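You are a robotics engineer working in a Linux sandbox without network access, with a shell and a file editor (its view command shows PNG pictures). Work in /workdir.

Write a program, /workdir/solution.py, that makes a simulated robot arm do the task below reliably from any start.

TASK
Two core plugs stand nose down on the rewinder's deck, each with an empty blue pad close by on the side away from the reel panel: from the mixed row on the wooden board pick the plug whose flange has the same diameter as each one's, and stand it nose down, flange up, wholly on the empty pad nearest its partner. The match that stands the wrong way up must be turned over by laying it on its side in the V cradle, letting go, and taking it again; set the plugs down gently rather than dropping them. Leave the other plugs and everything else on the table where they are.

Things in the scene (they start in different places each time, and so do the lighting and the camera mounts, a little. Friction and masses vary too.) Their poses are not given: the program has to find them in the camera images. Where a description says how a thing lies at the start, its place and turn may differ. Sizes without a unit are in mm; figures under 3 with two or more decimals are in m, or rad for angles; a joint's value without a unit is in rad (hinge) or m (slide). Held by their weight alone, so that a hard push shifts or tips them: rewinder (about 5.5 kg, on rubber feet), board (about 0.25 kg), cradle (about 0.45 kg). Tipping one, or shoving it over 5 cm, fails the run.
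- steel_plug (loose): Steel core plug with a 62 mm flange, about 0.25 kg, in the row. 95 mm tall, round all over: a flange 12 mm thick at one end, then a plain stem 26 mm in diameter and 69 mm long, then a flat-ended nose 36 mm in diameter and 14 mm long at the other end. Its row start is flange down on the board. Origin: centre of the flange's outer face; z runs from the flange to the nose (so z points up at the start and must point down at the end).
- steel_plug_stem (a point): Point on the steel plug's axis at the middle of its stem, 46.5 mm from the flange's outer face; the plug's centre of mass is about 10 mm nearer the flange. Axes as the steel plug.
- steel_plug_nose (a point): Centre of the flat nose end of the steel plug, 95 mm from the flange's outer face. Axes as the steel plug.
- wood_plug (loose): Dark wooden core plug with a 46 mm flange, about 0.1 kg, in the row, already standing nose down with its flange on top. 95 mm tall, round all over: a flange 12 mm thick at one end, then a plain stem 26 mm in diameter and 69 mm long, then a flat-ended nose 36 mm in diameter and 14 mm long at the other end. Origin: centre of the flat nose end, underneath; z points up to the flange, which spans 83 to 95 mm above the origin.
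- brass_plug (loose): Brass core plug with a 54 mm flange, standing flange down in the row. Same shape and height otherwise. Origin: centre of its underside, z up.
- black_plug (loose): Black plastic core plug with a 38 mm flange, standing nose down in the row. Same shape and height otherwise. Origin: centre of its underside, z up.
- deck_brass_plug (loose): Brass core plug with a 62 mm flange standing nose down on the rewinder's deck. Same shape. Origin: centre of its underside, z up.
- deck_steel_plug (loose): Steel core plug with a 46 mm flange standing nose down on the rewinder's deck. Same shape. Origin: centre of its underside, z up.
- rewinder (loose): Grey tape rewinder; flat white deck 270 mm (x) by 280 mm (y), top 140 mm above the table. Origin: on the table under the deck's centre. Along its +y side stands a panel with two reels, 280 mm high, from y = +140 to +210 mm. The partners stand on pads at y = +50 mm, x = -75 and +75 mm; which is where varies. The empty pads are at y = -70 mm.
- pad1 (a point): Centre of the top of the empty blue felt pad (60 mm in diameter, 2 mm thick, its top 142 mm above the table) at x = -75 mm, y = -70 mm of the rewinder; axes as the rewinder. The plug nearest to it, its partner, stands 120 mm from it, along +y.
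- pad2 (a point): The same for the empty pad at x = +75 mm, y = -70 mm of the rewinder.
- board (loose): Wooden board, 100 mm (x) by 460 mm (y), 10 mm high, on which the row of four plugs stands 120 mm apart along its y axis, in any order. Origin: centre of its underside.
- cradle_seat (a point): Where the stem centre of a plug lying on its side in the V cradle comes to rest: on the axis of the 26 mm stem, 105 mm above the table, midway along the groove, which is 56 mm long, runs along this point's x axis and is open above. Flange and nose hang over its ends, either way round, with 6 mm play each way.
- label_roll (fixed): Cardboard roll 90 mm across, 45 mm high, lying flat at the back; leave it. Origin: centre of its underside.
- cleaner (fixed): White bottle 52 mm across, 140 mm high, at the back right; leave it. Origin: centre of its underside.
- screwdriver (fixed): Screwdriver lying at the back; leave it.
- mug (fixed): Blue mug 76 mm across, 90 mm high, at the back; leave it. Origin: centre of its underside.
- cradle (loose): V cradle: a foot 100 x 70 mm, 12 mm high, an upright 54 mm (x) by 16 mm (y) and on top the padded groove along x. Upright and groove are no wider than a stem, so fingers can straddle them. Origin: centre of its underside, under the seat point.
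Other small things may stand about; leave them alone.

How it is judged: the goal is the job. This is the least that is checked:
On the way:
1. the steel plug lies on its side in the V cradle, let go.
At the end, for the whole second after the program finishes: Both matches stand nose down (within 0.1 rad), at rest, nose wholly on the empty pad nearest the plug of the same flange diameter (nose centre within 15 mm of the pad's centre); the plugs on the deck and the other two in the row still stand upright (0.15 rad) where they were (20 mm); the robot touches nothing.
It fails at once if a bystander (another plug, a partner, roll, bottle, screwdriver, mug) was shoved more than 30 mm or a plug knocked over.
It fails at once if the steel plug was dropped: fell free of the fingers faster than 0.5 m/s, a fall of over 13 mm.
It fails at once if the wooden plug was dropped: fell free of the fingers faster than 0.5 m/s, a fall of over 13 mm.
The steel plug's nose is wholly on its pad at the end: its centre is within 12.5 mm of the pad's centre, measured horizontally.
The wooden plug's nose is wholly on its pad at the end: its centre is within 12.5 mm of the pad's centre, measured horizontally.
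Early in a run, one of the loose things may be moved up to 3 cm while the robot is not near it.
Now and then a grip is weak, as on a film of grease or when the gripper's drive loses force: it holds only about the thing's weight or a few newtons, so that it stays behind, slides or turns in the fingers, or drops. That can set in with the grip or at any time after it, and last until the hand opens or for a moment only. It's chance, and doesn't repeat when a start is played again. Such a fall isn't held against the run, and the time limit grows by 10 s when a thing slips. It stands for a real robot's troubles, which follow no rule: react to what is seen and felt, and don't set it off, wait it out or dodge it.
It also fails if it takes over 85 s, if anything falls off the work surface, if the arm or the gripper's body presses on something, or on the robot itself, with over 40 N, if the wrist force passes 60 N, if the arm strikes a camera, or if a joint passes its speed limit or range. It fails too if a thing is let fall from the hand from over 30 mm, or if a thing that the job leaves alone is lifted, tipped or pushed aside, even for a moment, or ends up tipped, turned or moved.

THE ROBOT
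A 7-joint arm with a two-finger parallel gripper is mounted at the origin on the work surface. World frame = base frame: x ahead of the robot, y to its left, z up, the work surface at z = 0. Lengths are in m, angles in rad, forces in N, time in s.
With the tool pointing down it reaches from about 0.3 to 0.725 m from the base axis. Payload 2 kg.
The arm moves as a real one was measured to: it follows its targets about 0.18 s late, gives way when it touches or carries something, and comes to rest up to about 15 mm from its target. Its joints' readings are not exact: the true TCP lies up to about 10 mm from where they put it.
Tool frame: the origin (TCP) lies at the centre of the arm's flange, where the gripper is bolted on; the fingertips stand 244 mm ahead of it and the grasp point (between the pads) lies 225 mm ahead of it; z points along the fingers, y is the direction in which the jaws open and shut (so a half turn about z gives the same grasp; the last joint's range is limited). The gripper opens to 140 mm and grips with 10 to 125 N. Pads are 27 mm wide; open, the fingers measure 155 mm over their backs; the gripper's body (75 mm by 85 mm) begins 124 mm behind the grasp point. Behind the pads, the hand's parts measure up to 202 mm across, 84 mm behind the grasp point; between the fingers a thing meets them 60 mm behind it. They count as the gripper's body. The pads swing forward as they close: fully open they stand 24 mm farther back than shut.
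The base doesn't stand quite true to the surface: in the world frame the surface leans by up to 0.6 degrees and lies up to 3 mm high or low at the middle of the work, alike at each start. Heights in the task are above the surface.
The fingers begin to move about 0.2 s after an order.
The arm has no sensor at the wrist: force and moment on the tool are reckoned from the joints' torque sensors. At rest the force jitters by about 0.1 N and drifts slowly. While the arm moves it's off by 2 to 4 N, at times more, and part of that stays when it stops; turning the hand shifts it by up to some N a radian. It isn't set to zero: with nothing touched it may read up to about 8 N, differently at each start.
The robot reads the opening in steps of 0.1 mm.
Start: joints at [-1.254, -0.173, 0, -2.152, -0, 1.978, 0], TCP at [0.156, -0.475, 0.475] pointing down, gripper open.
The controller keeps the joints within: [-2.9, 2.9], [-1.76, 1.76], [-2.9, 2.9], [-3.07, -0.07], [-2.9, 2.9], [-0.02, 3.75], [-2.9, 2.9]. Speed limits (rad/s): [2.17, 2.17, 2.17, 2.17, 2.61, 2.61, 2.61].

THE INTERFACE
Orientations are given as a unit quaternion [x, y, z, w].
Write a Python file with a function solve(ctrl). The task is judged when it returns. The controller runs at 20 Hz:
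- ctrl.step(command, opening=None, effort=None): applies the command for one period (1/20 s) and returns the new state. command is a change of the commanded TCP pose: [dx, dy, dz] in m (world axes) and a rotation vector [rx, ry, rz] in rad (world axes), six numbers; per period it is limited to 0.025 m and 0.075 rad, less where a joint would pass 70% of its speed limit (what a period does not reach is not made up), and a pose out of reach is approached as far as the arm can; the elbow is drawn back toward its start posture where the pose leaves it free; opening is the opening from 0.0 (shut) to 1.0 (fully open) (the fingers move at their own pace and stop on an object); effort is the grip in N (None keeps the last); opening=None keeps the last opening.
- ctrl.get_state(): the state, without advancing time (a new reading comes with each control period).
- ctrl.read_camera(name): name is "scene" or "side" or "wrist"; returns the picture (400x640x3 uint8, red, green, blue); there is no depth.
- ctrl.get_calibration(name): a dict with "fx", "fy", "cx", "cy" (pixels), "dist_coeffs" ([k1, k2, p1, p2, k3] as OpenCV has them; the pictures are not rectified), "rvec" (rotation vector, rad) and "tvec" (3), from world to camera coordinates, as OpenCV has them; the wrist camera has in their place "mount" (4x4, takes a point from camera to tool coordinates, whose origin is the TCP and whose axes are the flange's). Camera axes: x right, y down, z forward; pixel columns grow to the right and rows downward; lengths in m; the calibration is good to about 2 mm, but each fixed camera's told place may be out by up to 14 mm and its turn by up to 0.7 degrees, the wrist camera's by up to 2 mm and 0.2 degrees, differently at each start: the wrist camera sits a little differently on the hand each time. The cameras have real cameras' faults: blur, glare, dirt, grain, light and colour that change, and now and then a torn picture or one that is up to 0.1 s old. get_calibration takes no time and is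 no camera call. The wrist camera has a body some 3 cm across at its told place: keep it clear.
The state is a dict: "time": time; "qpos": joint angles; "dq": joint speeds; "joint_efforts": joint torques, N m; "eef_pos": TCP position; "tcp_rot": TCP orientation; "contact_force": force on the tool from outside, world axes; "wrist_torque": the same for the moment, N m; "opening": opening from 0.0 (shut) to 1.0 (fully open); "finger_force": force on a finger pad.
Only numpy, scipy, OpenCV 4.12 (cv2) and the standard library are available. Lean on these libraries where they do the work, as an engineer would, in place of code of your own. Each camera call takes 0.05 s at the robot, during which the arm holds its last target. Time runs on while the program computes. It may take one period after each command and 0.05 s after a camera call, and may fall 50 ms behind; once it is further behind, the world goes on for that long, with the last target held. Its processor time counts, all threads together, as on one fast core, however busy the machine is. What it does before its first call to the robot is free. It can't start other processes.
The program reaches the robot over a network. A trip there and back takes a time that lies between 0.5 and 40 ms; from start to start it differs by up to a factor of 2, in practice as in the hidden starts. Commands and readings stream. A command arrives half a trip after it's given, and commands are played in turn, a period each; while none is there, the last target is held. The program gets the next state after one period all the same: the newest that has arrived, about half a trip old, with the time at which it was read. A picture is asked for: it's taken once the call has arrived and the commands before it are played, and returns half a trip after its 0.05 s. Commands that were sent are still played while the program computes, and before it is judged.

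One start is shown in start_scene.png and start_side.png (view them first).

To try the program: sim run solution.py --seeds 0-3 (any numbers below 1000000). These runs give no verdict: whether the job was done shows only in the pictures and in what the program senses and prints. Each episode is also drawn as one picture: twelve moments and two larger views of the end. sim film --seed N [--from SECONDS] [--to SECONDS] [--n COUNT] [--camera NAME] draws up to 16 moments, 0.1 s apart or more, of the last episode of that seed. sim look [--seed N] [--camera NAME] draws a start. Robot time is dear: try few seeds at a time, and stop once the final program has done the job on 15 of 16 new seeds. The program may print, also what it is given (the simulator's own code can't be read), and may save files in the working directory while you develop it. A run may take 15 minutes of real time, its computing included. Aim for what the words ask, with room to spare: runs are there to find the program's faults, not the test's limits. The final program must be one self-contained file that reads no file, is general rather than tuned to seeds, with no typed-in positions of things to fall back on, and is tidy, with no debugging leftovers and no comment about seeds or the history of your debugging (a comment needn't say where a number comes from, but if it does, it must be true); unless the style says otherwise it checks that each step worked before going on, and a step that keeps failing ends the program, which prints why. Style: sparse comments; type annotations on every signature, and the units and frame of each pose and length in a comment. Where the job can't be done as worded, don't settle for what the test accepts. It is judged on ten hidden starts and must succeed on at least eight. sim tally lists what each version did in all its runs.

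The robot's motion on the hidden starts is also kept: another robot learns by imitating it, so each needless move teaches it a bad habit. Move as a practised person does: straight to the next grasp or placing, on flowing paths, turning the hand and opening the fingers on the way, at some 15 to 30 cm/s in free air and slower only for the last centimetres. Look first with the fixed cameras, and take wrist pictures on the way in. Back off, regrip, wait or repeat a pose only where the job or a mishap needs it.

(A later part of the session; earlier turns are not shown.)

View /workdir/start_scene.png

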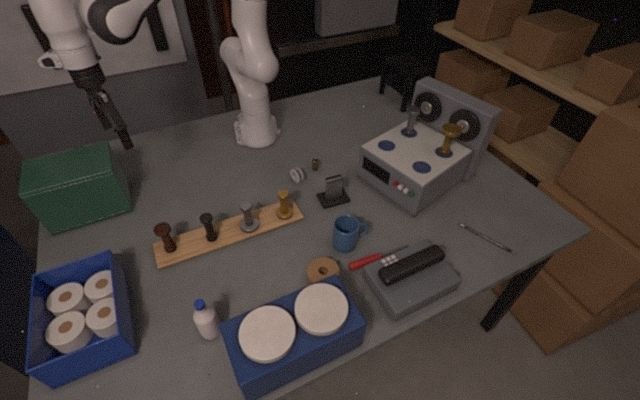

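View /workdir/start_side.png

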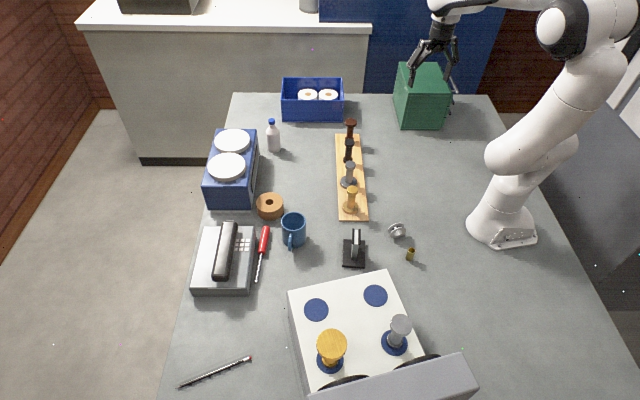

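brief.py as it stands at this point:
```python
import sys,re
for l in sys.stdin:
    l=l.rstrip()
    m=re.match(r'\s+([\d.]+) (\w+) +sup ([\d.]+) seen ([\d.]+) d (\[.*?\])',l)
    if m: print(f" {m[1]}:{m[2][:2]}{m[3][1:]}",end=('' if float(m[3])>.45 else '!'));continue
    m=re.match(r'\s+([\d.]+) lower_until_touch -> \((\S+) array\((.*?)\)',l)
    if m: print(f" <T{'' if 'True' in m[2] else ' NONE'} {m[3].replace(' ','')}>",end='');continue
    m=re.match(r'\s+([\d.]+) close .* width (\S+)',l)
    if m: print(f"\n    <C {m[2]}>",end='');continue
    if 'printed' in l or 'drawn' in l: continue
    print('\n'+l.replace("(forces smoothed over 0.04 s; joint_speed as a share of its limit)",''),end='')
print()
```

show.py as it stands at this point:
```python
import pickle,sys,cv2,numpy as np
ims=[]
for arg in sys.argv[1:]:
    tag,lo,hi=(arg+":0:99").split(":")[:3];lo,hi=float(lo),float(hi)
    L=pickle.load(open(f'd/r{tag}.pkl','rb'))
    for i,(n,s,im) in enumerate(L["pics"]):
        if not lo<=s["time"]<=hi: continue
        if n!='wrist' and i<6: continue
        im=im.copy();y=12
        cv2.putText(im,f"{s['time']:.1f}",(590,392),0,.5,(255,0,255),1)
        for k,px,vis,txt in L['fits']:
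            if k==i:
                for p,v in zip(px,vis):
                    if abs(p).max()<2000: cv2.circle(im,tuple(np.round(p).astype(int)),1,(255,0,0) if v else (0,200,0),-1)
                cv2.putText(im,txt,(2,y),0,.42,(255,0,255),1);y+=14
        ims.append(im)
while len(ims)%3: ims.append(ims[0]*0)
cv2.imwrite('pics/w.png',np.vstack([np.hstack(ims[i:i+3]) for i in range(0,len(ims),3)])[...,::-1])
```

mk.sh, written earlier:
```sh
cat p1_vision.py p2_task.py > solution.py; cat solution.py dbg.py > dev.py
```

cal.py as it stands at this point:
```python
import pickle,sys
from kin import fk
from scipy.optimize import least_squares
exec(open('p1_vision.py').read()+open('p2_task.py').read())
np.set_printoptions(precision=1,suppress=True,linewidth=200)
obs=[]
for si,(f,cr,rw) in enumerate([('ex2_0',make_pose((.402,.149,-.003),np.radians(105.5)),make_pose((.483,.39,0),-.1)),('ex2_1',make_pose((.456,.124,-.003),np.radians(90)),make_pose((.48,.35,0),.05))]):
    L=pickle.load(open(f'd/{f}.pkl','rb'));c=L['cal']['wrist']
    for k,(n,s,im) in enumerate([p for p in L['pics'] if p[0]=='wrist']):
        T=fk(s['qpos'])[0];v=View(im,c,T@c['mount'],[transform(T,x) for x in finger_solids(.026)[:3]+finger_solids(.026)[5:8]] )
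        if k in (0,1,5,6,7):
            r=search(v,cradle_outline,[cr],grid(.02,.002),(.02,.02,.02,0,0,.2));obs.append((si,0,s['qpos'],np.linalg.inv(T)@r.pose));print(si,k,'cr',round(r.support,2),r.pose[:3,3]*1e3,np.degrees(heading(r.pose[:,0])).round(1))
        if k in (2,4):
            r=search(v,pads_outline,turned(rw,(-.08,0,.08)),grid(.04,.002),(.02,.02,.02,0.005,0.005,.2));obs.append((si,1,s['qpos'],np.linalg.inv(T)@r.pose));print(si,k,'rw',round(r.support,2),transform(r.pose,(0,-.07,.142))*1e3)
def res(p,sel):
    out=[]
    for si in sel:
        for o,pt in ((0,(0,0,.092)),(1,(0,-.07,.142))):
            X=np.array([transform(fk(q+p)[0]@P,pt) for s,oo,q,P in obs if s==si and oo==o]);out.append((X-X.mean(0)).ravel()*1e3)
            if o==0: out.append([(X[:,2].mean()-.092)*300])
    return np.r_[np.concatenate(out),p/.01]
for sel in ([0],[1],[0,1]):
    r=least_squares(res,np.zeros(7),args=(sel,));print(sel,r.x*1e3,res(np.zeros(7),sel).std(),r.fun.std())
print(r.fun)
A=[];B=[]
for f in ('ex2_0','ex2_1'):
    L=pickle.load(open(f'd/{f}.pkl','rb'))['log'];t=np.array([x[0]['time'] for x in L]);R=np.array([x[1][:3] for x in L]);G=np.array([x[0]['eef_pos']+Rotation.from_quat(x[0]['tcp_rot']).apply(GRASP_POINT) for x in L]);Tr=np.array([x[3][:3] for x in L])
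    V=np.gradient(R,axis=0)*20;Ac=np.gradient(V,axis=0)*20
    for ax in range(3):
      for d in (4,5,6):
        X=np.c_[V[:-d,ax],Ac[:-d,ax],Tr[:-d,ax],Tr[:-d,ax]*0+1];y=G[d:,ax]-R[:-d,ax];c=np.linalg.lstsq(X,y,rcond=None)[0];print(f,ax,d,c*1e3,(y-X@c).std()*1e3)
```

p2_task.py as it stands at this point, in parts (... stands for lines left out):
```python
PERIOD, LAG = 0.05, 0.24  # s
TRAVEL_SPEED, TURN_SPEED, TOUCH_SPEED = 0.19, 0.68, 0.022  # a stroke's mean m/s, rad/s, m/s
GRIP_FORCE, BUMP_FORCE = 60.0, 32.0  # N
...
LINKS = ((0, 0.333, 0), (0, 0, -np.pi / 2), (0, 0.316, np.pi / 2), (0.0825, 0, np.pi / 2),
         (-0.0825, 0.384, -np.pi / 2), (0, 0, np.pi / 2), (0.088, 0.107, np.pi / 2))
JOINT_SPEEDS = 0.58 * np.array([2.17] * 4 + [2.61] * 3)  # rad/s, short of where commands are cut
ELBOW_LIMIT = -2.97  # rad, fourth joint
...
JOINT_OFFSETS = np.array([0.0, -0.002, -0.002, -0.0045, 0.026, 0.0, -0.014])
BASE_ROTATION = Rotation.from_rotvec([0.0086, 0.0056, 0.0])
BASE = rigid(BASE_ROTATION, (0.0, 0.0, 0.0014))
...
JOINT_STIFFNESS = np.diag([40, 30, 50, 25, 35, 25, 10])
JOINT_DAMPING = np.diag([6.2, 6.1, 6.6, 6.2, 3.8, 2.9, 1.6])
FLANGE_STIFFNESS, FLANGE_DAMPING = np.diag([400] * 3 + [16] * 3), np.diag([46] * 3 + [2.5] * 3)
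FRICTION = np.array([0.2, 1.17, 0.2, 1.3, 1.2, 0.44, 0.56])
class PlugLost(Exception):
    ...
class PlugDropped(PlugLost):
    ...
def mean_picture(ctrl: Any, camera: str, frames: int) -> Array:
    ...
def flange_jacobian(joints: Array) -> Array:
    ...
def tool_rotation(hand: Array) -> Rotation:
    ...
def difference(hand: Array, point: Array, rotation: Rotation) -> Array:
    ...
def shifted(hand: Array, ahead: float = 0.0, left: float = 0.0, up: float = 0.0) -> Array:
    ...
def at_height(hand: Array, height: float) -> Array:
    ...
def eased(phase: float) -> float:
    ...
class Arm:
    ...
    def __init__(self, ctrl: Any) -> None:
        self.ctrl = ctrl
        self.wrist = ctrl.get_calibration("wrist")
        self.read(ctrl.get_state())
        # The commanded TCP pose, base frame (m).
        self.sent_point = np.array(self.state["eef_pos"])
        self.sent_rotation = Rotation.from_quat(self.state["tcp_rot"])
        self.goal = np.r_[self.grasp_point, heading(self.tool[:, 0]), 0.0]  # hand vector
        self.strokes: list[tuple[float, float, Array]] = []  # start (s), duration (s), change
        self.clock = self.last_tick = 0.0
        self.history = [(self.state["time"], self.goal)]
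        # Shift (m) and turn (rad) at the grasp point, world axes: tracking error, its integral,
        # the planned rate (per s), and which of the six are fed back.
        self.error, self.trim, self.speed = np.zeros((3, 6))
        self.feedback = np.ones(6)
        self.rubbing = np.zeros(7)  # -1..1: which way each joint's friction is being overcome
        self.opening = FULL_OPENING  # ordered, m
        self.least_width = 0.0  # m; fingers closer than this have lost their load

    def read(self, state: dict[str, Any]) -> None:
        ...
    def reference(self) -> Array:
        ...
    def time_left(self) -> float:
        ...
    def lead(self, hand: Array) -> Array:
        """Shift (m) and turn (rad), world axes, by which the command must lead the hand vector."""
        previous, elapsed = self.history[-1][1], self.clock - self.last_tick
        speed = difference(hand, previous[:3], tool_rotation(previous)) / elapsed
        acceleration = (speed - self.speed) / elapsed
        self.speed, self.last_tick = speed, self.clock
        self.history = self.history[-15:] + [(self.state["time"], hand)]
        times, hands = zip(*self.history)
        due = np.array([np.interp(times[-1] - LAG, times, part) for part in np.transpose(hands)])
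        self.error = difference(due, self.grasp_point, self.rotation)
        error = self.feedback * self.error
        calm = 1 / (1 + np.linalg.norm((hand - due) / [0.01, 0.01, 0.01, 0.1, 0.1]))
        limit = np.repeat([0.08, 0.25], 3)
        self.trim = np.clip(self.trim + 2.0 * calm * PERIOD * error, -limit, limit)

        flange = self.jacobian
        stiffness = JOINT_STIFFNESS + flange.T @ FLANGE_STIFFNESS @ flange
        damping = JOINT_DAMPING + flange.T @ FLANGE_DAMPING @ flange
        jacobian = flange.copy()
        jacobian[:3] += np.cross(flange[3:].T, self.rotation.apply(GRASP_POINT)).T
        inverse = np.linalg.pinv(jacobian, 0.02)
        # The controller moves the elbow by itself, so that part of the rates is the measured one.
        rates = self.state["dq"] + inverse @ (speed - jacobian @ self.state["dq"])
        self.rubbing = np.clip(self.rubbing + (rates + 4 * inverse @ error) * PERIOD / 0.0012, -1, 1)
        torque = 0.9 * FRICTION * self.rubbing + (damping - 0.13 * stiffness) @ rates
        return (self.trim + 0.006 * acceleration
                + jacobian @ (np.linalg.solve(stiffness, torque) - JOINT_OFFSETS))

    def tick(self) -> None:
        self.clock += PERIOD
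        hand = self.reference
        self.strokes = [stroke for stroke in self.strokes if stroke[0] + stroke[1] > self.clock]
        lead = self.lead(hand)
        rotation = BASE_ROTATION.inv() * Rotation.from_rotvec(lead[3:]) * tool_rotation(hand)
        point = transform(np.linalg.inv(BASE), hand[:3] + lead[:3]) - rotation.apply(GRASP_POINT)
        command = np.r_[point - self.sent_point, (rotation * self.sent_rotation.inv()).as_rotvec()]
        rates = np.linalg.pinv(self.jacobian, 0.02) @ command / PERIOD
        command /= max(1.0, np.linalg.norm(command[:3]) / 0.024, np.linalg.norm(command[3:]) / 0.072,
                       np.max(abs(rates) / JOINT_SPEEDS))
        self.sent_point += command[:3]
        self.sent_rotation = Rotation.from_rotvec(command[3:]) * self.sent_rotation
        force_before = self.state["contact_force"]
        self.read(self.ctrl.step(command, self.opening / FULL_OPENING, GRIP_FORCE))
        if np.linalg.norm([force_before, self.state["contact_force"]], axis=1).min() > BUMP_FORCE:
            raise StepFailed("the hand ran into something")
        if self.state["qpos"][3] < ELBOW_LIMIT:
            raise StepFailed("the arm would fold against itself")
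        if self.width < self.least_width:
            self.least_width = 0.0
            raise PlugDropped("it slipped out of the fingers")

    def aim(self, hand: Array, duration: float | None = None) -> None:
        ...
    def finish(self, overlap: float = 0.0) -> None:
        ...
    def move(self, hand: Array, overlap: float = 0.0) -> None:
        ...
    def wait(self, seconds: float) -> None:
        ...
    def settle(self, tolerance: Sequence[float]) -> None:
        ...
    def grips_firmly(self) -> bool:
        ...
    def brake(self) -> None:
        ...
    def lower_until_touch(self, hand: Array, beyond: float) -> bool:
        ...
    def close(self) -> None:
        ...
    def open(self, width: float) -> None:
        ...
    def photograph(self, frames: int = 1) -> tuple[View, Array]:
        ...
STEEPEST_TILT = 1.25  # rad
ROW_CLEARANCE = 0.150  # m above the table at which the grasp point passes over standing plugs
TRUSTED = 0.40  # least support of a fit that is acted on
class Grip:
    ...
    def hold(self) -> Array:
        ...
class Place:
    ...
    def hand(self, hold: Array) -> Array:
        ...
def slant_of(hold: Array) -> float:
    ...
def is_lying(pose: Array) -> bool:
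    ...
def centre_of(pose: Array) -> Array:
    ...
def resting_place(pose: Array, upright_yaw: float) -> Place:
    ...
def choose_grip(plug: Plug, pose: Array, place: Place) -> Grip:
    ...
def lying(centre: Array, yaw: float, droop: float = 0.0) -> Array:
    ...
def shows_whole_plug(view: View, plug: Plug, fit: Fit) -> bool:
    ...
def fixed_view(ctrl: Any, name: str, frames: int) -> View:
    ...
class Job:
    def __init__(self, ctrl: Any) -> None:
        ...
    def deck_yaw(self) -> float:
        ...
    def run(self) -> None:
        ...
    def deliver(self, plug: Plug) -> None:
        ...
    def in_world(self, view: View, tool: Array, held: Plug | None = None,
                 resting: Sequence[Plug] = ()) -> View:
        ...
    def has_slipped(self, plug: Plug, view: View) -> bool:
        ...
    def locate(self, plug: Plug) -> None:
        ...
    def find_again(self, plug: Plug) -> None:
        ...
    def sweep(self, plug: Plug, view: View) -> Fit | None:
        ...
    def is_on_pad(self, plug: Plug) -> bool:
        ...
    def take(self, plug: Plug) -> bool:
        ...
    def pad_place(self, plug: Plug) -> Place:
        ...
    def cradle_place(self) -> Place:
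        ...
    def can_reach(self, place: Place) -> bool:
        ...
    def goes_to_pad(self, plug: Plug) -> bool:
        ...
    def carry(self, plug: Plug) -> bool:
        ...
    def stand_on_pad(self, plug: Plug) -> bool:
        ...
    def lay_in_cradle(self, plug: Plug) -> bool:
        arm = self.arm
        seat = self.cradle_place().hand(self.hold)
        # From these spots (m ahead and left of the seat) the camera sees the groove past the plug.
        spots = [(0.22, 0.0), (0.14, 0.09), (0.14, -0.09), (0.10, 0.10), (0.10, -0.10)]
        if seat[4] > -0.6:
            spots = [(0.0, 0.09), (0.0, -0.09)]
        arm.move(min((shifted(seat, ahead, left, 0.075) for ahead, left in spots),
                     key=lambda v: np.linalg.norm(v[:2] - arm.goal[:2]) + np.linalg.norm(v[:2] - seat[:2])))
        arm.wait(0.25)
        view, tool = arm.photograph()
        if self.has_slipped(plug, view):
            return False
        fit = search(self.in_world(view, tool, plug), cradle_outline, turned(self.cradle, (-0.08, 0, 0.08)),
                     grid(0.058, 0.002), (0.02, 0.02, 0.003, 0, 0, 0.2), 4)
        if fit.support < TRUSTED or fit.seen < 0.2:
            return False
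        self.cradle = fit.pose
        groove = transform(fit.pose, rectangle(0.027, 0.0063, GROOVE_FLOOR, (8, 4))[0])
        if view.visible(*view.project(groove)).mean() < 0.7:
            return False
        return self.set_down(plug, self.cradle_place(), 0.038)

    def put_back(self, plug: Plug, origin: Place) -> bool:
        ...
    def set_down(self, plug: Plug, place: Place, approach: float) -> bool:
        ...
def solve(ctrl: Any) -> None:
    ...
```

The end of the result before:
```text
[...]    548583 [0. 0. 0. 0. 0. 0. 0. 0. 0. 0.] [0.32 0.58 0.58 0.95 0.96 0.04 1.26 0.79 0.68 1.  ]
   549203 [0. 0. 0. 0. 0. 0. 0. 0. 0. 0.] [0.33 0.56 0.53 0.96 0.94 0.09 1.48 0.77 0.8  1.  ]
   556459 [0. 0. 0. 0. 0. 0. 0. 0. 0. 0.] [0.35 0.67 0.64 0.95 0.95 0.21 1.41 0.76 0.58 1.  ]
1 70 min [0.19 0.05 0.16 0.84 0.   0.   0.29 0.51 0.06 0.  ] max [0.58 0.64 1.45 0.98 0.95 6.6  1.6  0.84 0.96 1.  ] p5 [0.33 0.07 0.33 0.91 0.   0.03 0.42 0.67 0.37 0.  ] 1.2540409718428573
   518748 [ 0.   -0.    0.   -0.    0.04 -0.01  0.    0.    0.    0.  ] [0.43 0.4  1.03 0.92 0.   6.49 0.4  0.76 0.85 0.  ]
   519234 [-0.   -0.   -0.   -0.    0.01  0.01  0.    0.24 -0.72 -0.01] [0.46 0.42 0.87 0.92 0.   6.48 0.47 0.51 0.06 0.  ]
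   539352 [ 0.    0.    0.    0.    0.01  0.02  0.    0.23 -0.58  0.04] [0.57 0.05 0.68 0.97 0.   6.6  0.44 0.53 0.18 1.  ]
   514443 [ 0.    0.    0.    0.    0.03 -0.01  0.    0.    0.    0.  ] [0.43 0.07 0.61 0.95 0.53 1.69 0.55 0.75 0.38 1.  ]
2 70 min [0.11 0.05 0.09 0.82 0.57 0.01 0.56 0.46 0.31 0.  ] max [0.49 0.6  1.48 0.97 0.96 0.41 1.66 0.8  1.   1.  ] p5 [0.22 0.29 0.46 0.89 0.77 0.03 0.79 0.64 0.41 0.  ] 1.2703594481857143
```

```bash
cd /workdir && python3 - <<'E'
s=open('p2_task.py').read()
def rep(a,b):
    global s
    assert s.count(a)==1,a
    s=s.replace(a,b)
rep('''        self.trim = np.clip(self.trim + 2.0 * calm * PERIOD * error, -limit, limit)
''','''        if self.clock > self.held_back + LAG:
            self.trim = np.clip(self.trim + 2.0 * calm * PERIOD * error, -limit, limit)
''')
rep('''        command /= max(1.0, np.linalg.norm(command[:3]) / 0.024, np.linalg.norm(command[3:]) / 0.072,
                       np.max(abs(rates) / JOINT_SPEEDS))
''','''        excess = max(1.0, np.linalg.norm(command[:3]) / 0.024, np.linalg.norm(command[3:]) / 0.072,
                     np.max(abs(rates) / JOINT_SPEEDS))
        command /= excess
        if excess > 2.0:
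            self.held_back = self.clock
''')
rep('''        self.clock = self.last_tick = 0.0
''','''        self.clock = self.last_tick = 0.0
        self.held_back = -np.inf  # s; when a speed limit last kept the command well behind
''')
rep('''        arm.move(min((shifted(seat, ahead, left, 0.075) for ahead, left in spots),
                     key=lambda v: np.linalg.norm(v[:2] - arm.goal[:2]) + np.linalg.norm(v[:2] - seat[:2])))
''','''
        def cost(hand: Array) -> float:
            """Length of the way (m) by this hand vector, and more if it stretches the arm."""
            reach = np.linalg.norm((hand[:3] - tool_rotation(hand).apply(GRASP_POINT))[:2])
            return np.linalg.norm(hand[:2] - [arm.goal[:2], seat[:2]], axis=1).sum() + 5 * max(reach - 0.68, 0)

        arm.move(min((shifted(seat, ahead, left, 0.075) for ahead, left in spots), key=cost))
''')
open('p2_task.py','w').write(s)
E
sh mk.sh; sim run dev.py --seeds 104 > log2.txt; sim run dev.py --seeds 106 >> log2.txt; python3 brief.py < log2.txt; python3 show.py 514443
```

View /workdir/pics/w.png

```text

seed 104: ran (34.51 s, 1.06 s of it while the program computed)
  peaks : {'wrist_N': 8.22, 'joint_speed': 0.65} 4.4:st.69
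    <C 23.4> 6.8:st.65 9.6:st.53 9.6:cr.80 <T [1.2,0.2,0.]> 11.7:st.48 13.7:st.75
    <C 23.0> 15.6:st.73 18.2:st.72 18.2:pa.91 <T [0.2,4.2,-3.2]> 19.9:st.76 21.0:pa.92 21.0:st.72 24.4:wo.76
    <C 43.8> 26.6:wo.79 30.0:wo.74 30.0:pa.97 <T [0.8,1.1,-4.]> 31.8:wo.70 32.8:pa.88 32.8:wo.67
    tag 514443
1 run
seed 106: ran (40.9 s, 0.69 s of it while the program computed)
  peaks : {'wrist_N': 8.33, 'joint_speed': 0.63} 2.9:st.72
    <C 23.1> 5.4:st.74 8.1:st.71 8.1:cr.88 <T [1.4,0.6,9.9]> 10.2:st.69
    The steel plug did not come to rest rightly; lifting it again. 12.1:st.71 12.1:cr.88 <T [-1.,0.2,3.7]> 14.1:st.70 16.2:st.75
    <C 22.7> 18.3:st.70 20.9:st.81 20.9:pa.93 <T [1.6,3.6,-4.5]> 22.7:st.79 23.8:pa.95 23.8:st.77 26.5:wo.76
    <C 43.8>
    The grip on the wooden plug is weak; putting it down to take it afresh. 29.0:wo.72 <T NONE [0.5,-0.5,-0.1]> 30.9:wo.67 31.7:wo.74
    <C 43.7> 33.2:wo.69 36.5:wo.70 36.5:pa.98 <T [-0.,0.8,-0.8]> 38.1:wo.68 39.2:pa.90 39.2:wo.75
    tag 525615
1 run
```

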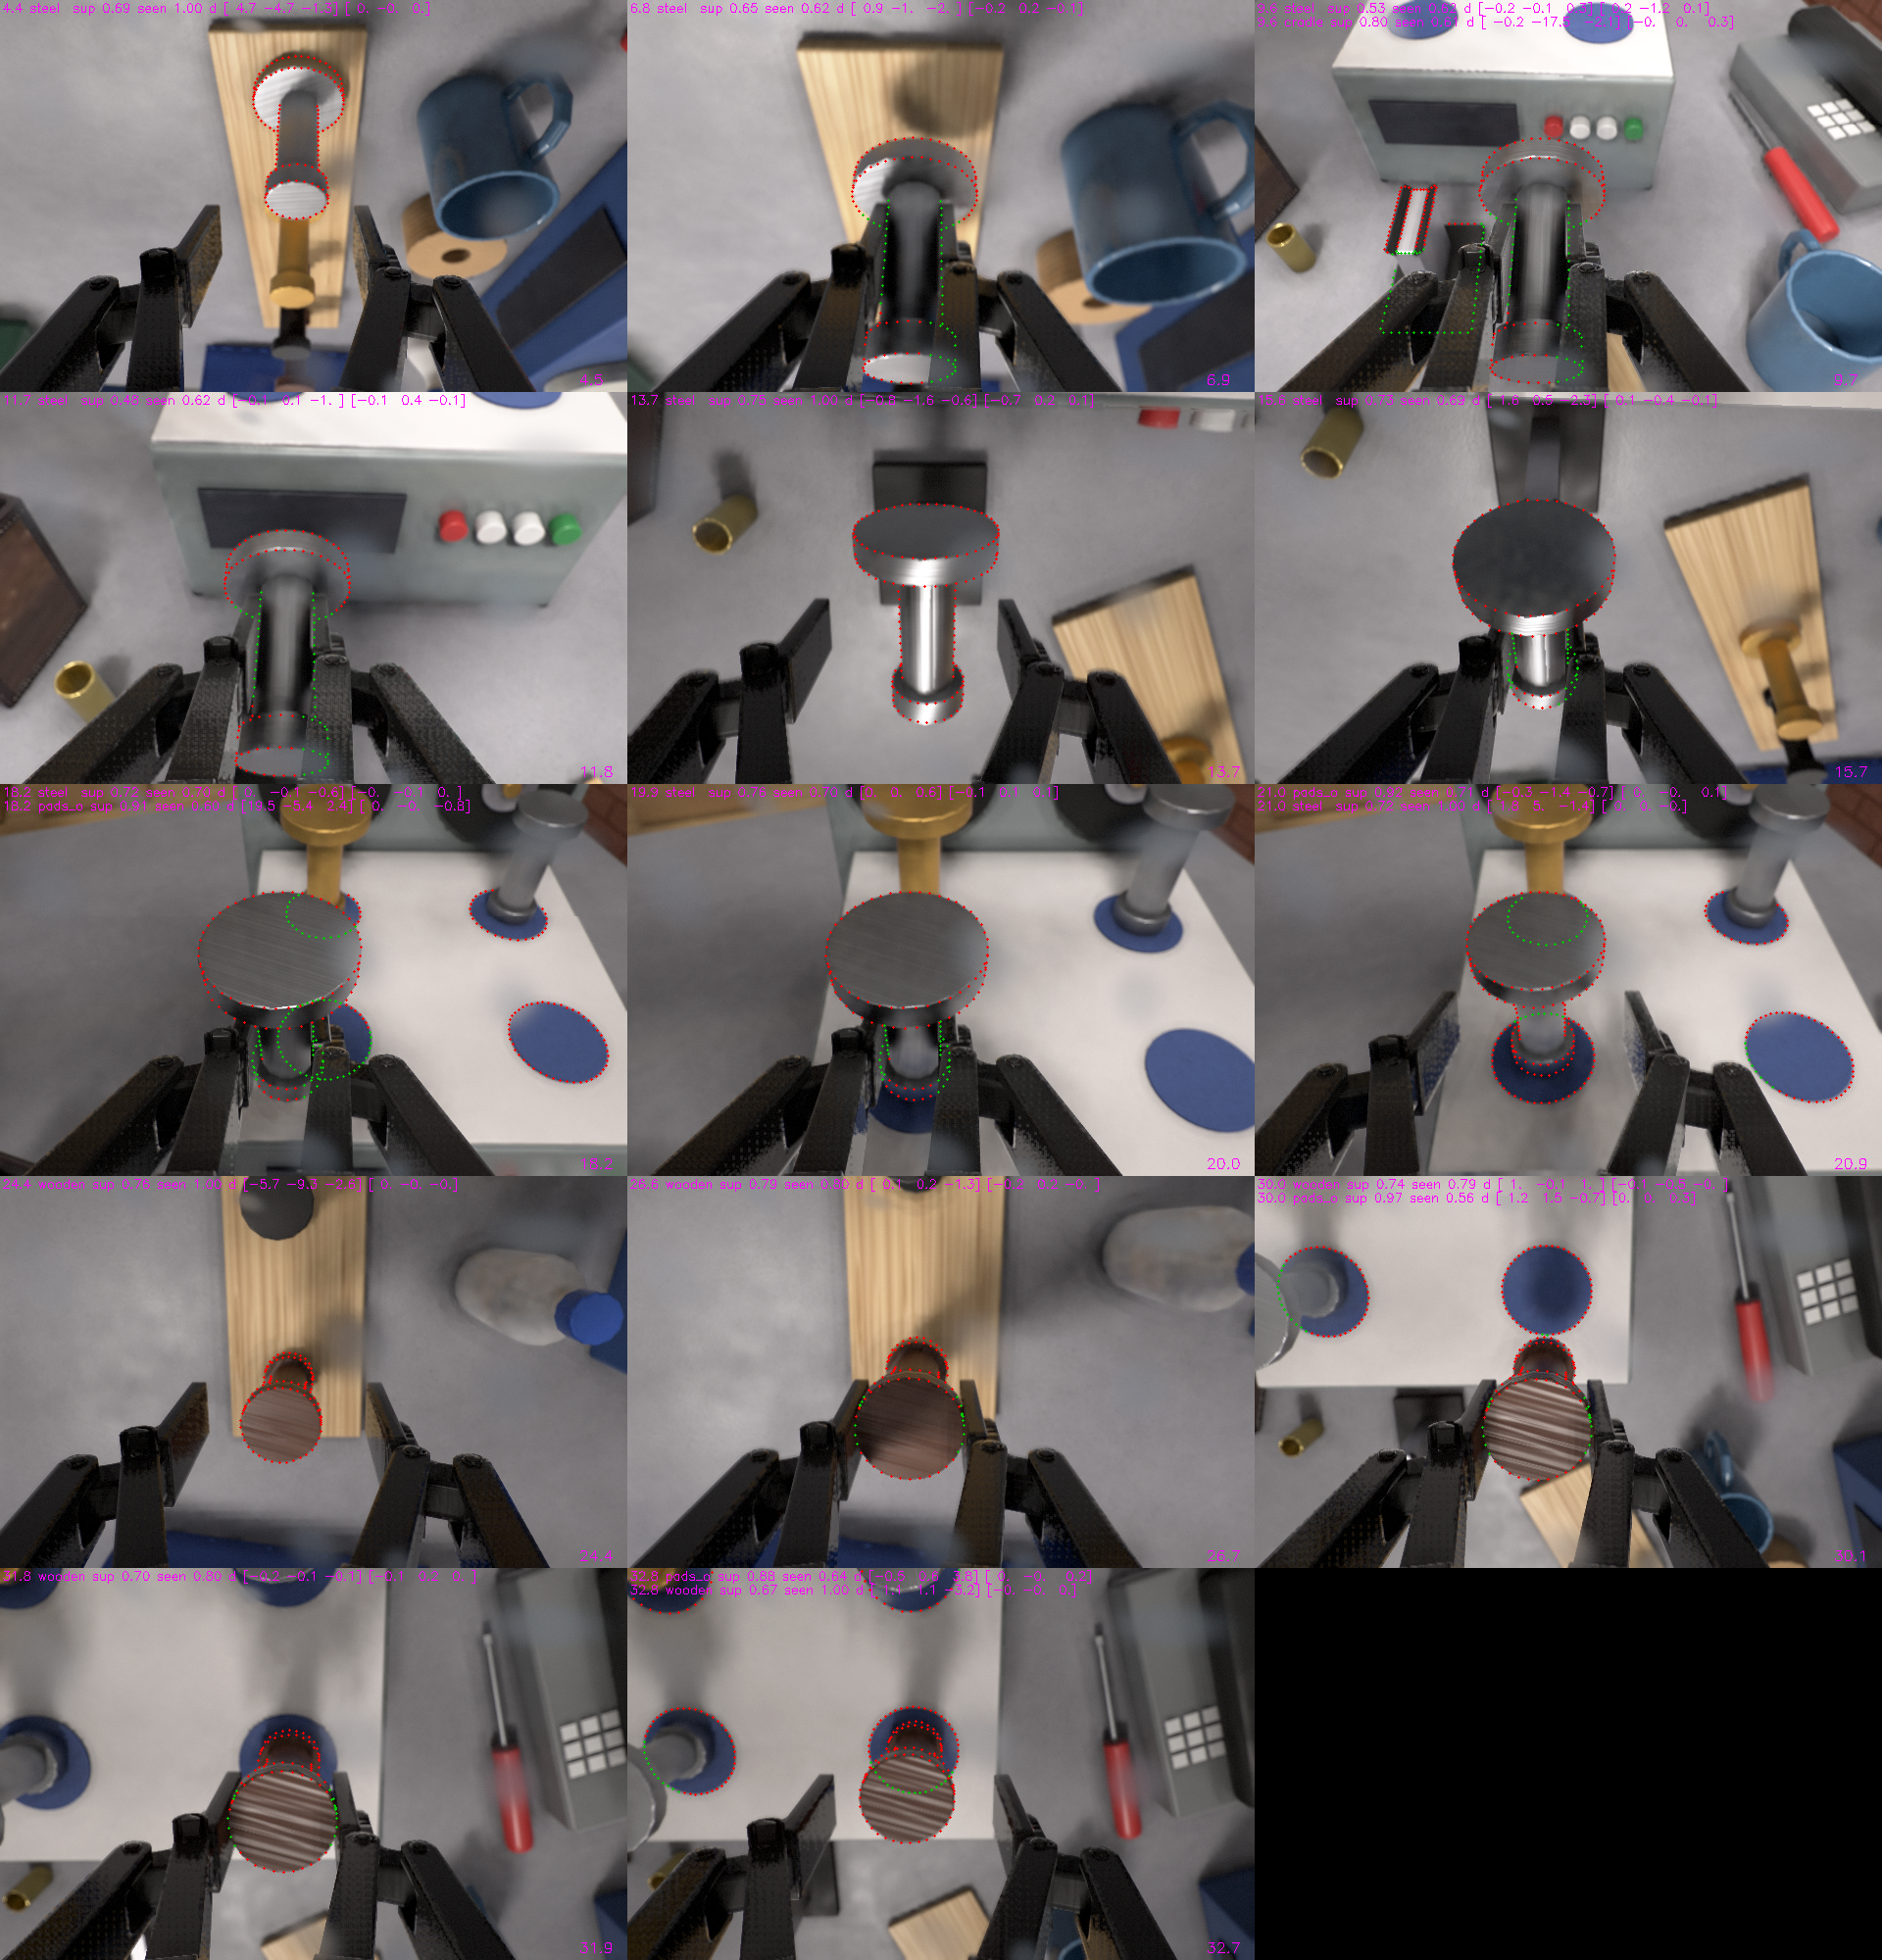

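```bash
cd /workdir && md5sum solution.py; awk 'length>120' solution.py; sim run solution.py --seeds 300-307 | sed 's/(forces smoothed.*limit)//'
```

```text
eee4d32ac1b99a54fa78d09f55ad870d  solution.py
seed 300: ran (31.71 s, 0.47 s of it while the program computed)
  peaks : {'wrist_N': 7.86, 'joint_speed': 0.68}
seed 301: ran (35.4 s, 0.96 s of it while the program computed)
  peaks : {'wrist_N': 7.36, 'joint_speed': 0.65}
seed 302: ran (35.42 s, 0.57 s of it while the program computed)
  peaks : {'wrist_N': 8.47, 'joint_speed': 0.65}
seed 303: ran (34.08 s, 0.92 s of it while the program computed)
  peaks : {'wrist_N': 7.39, 'joint_speed': 0.7}
  printed:
    The grip on the steel plug is weak; putting it down to take it afresh.
seed 304: ran (34.03 s, 0.55 s of it while the program computed)
  peaks : {'wrist_N': 7.71, 'joint_speed': 0.63}
seed 305: ran (18.2 s, 1.31 s of it while the program computed)
  peaks : {'wrist_N': 4.56, 'joint_speed': 0.46}
  printed:
    The steel plug did not come to rest rightly; lifting it again.
    Stopped: the steel plug could not be set down.
seed 306: ran (30.72 s, 0.53 s of it while the program computed)
  peaks : {'wrist_N': 7.18, 'joint_speed': 0.69}
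seed 307: ran (34.08 s, 0.9 s of it while the program computed)
  peaks : {'wrist_N': 7.4, 'joint_speed': 0.7}
seed 300 drawn, picture: /workdir/pics/film_119_300.png
seed 301 drawn, picture: /workdir/pics/film_119_301.png
seed 302 drawn, picture: /workdir/pics/film_119_302.png
seed 303 drawn, picture: /workdir/pics/film_119_303.png
seed 304 drawn, picture: /workdir/pics/film_119_304.png
seed 305 drawn, picture: /workdir/pics/film_119_305.png
seed 306 drawn, picture: /workdir/pics/film_119_306.png
seed 307 drawn, picture: /workdir/pics/film_119_307.png
8 run
```

```bash
cd /workdir && md5sum solution.py; sim run dev.py --seeds 305 > log2.txt; cut -c1-210 log2.txt; python3 show.py $(grep -o 'tag [0-9]*' log2.txt | cut -c5-)
```

View /workdir/pics/film_119_305.png

```text
eee4d32ac1b99a54fa78d09f55ad870d  solution.py
seed 305: ran (31.11 s, 6.21 s of it while the program computed)
  peaks (forces smoothed over 0.04 s; joint_speed as a share of its limit): {'wrist_N': 29.6, 'joint_speed': 0.54}
  printed:
    4.3 steel  sup 0.65 seen 0.96 d [ 21.3 -13.5  -2.2] [ 0.  0. -0.] at [480.6 -22.    7.8] 0.04s
    6.3 close -> None width 23.4 ff 59 F [-4.7 -4.4  9.1] err [ 0.1 -0.3  2. ] q [-1.6 -0.6  1.9 -2.3 -0.   2.4  1.9]
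    6.8 steel  sup 0.68 seen 0.61 d [ 0.6 -1.6 -0.9] [-0.3 -0.5 -0.3] at [-18.8  -1.6 259.5] 0.03s
    9.5 steel  sup 0.67 seen 0.61 d [-0.  -0.2 -0.3] [-0.1 -0.2 -0.1] at [-18.8  -1.8 259.2] 0.02s
    9.5 cradle sup 0.45 seen 0.77 d [ -2.7 -44.1   0.3] [-0.  -0.   5.9] at [709.8  33.8   0.3] 0.04s
    12.8 lower_until_touch -> (np.False_, array([  0.2,  -0. , -18.2])) width 23.4 ff 59 F [-4.1 -1.7  2.1] err [-0.2  0.1  0.1] q [-0.6  0.9  0.5 -1.4  0.5  1.9  1.1]
    12.8 steel  sup 0.64 seen 0.61 d [ 0.2 -0.2 -0. ] [0.1 0.2 0.1] at [-18.6  -2.  259.1] 0.03s
    14.7 steel  sup 0.16 seen 1.00 d [ 0.3  4.4 -4.2] [ 0.9 -0.  -0.7] at [711.6  84.8  82.6] 0.04s
    14.7 steel  sup 0.18 seen 0.89 d [-11.1   5.1   3.4] [-0.7  0.1 -5.8] at [700.2  85.5  90.2] 0.06s
    Looking for the steel plug: it is not where it was expected.
    17.7 steel  sup 0.25 seen 1.00 d [-16.7  12.1   3. ] [ 0.8 -0.  -0.2] at [694.7  92.4 108.3] 0.06s
    20.9 steel  sup 0.35 seen 0.70 d [-15.5 -81.8  -1.2] [  -0.2    1.8 -175.7] at [695.9  -1.5 104.1] 0.05s
    23.4 steel  sup 0.34 seen 0.64 d [-17.8 -80.7  -1.7] [  -0.1    1.8 -177. ] at [693.6  -0.4 103.6] 0.04s
    26.5 steel  sup 0.00 seen 0.00 d [-21.2 -96.9   0. ] [  0.  -0. 180.] at [690.2 -16.7 105.3] 0.02s
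    28.8 steel  sup 0.53 seen 0.37 d [-9.6  6.8 -4.1] [ 2.3 -0.1  1. ] at [701.8  87.1 101.2] 0.03s
    Stopped: the steel plug cannot be found.
    tag 554560
seed 305 drawn, picture: /workdir/pics/film_120_305.png
1 run
```

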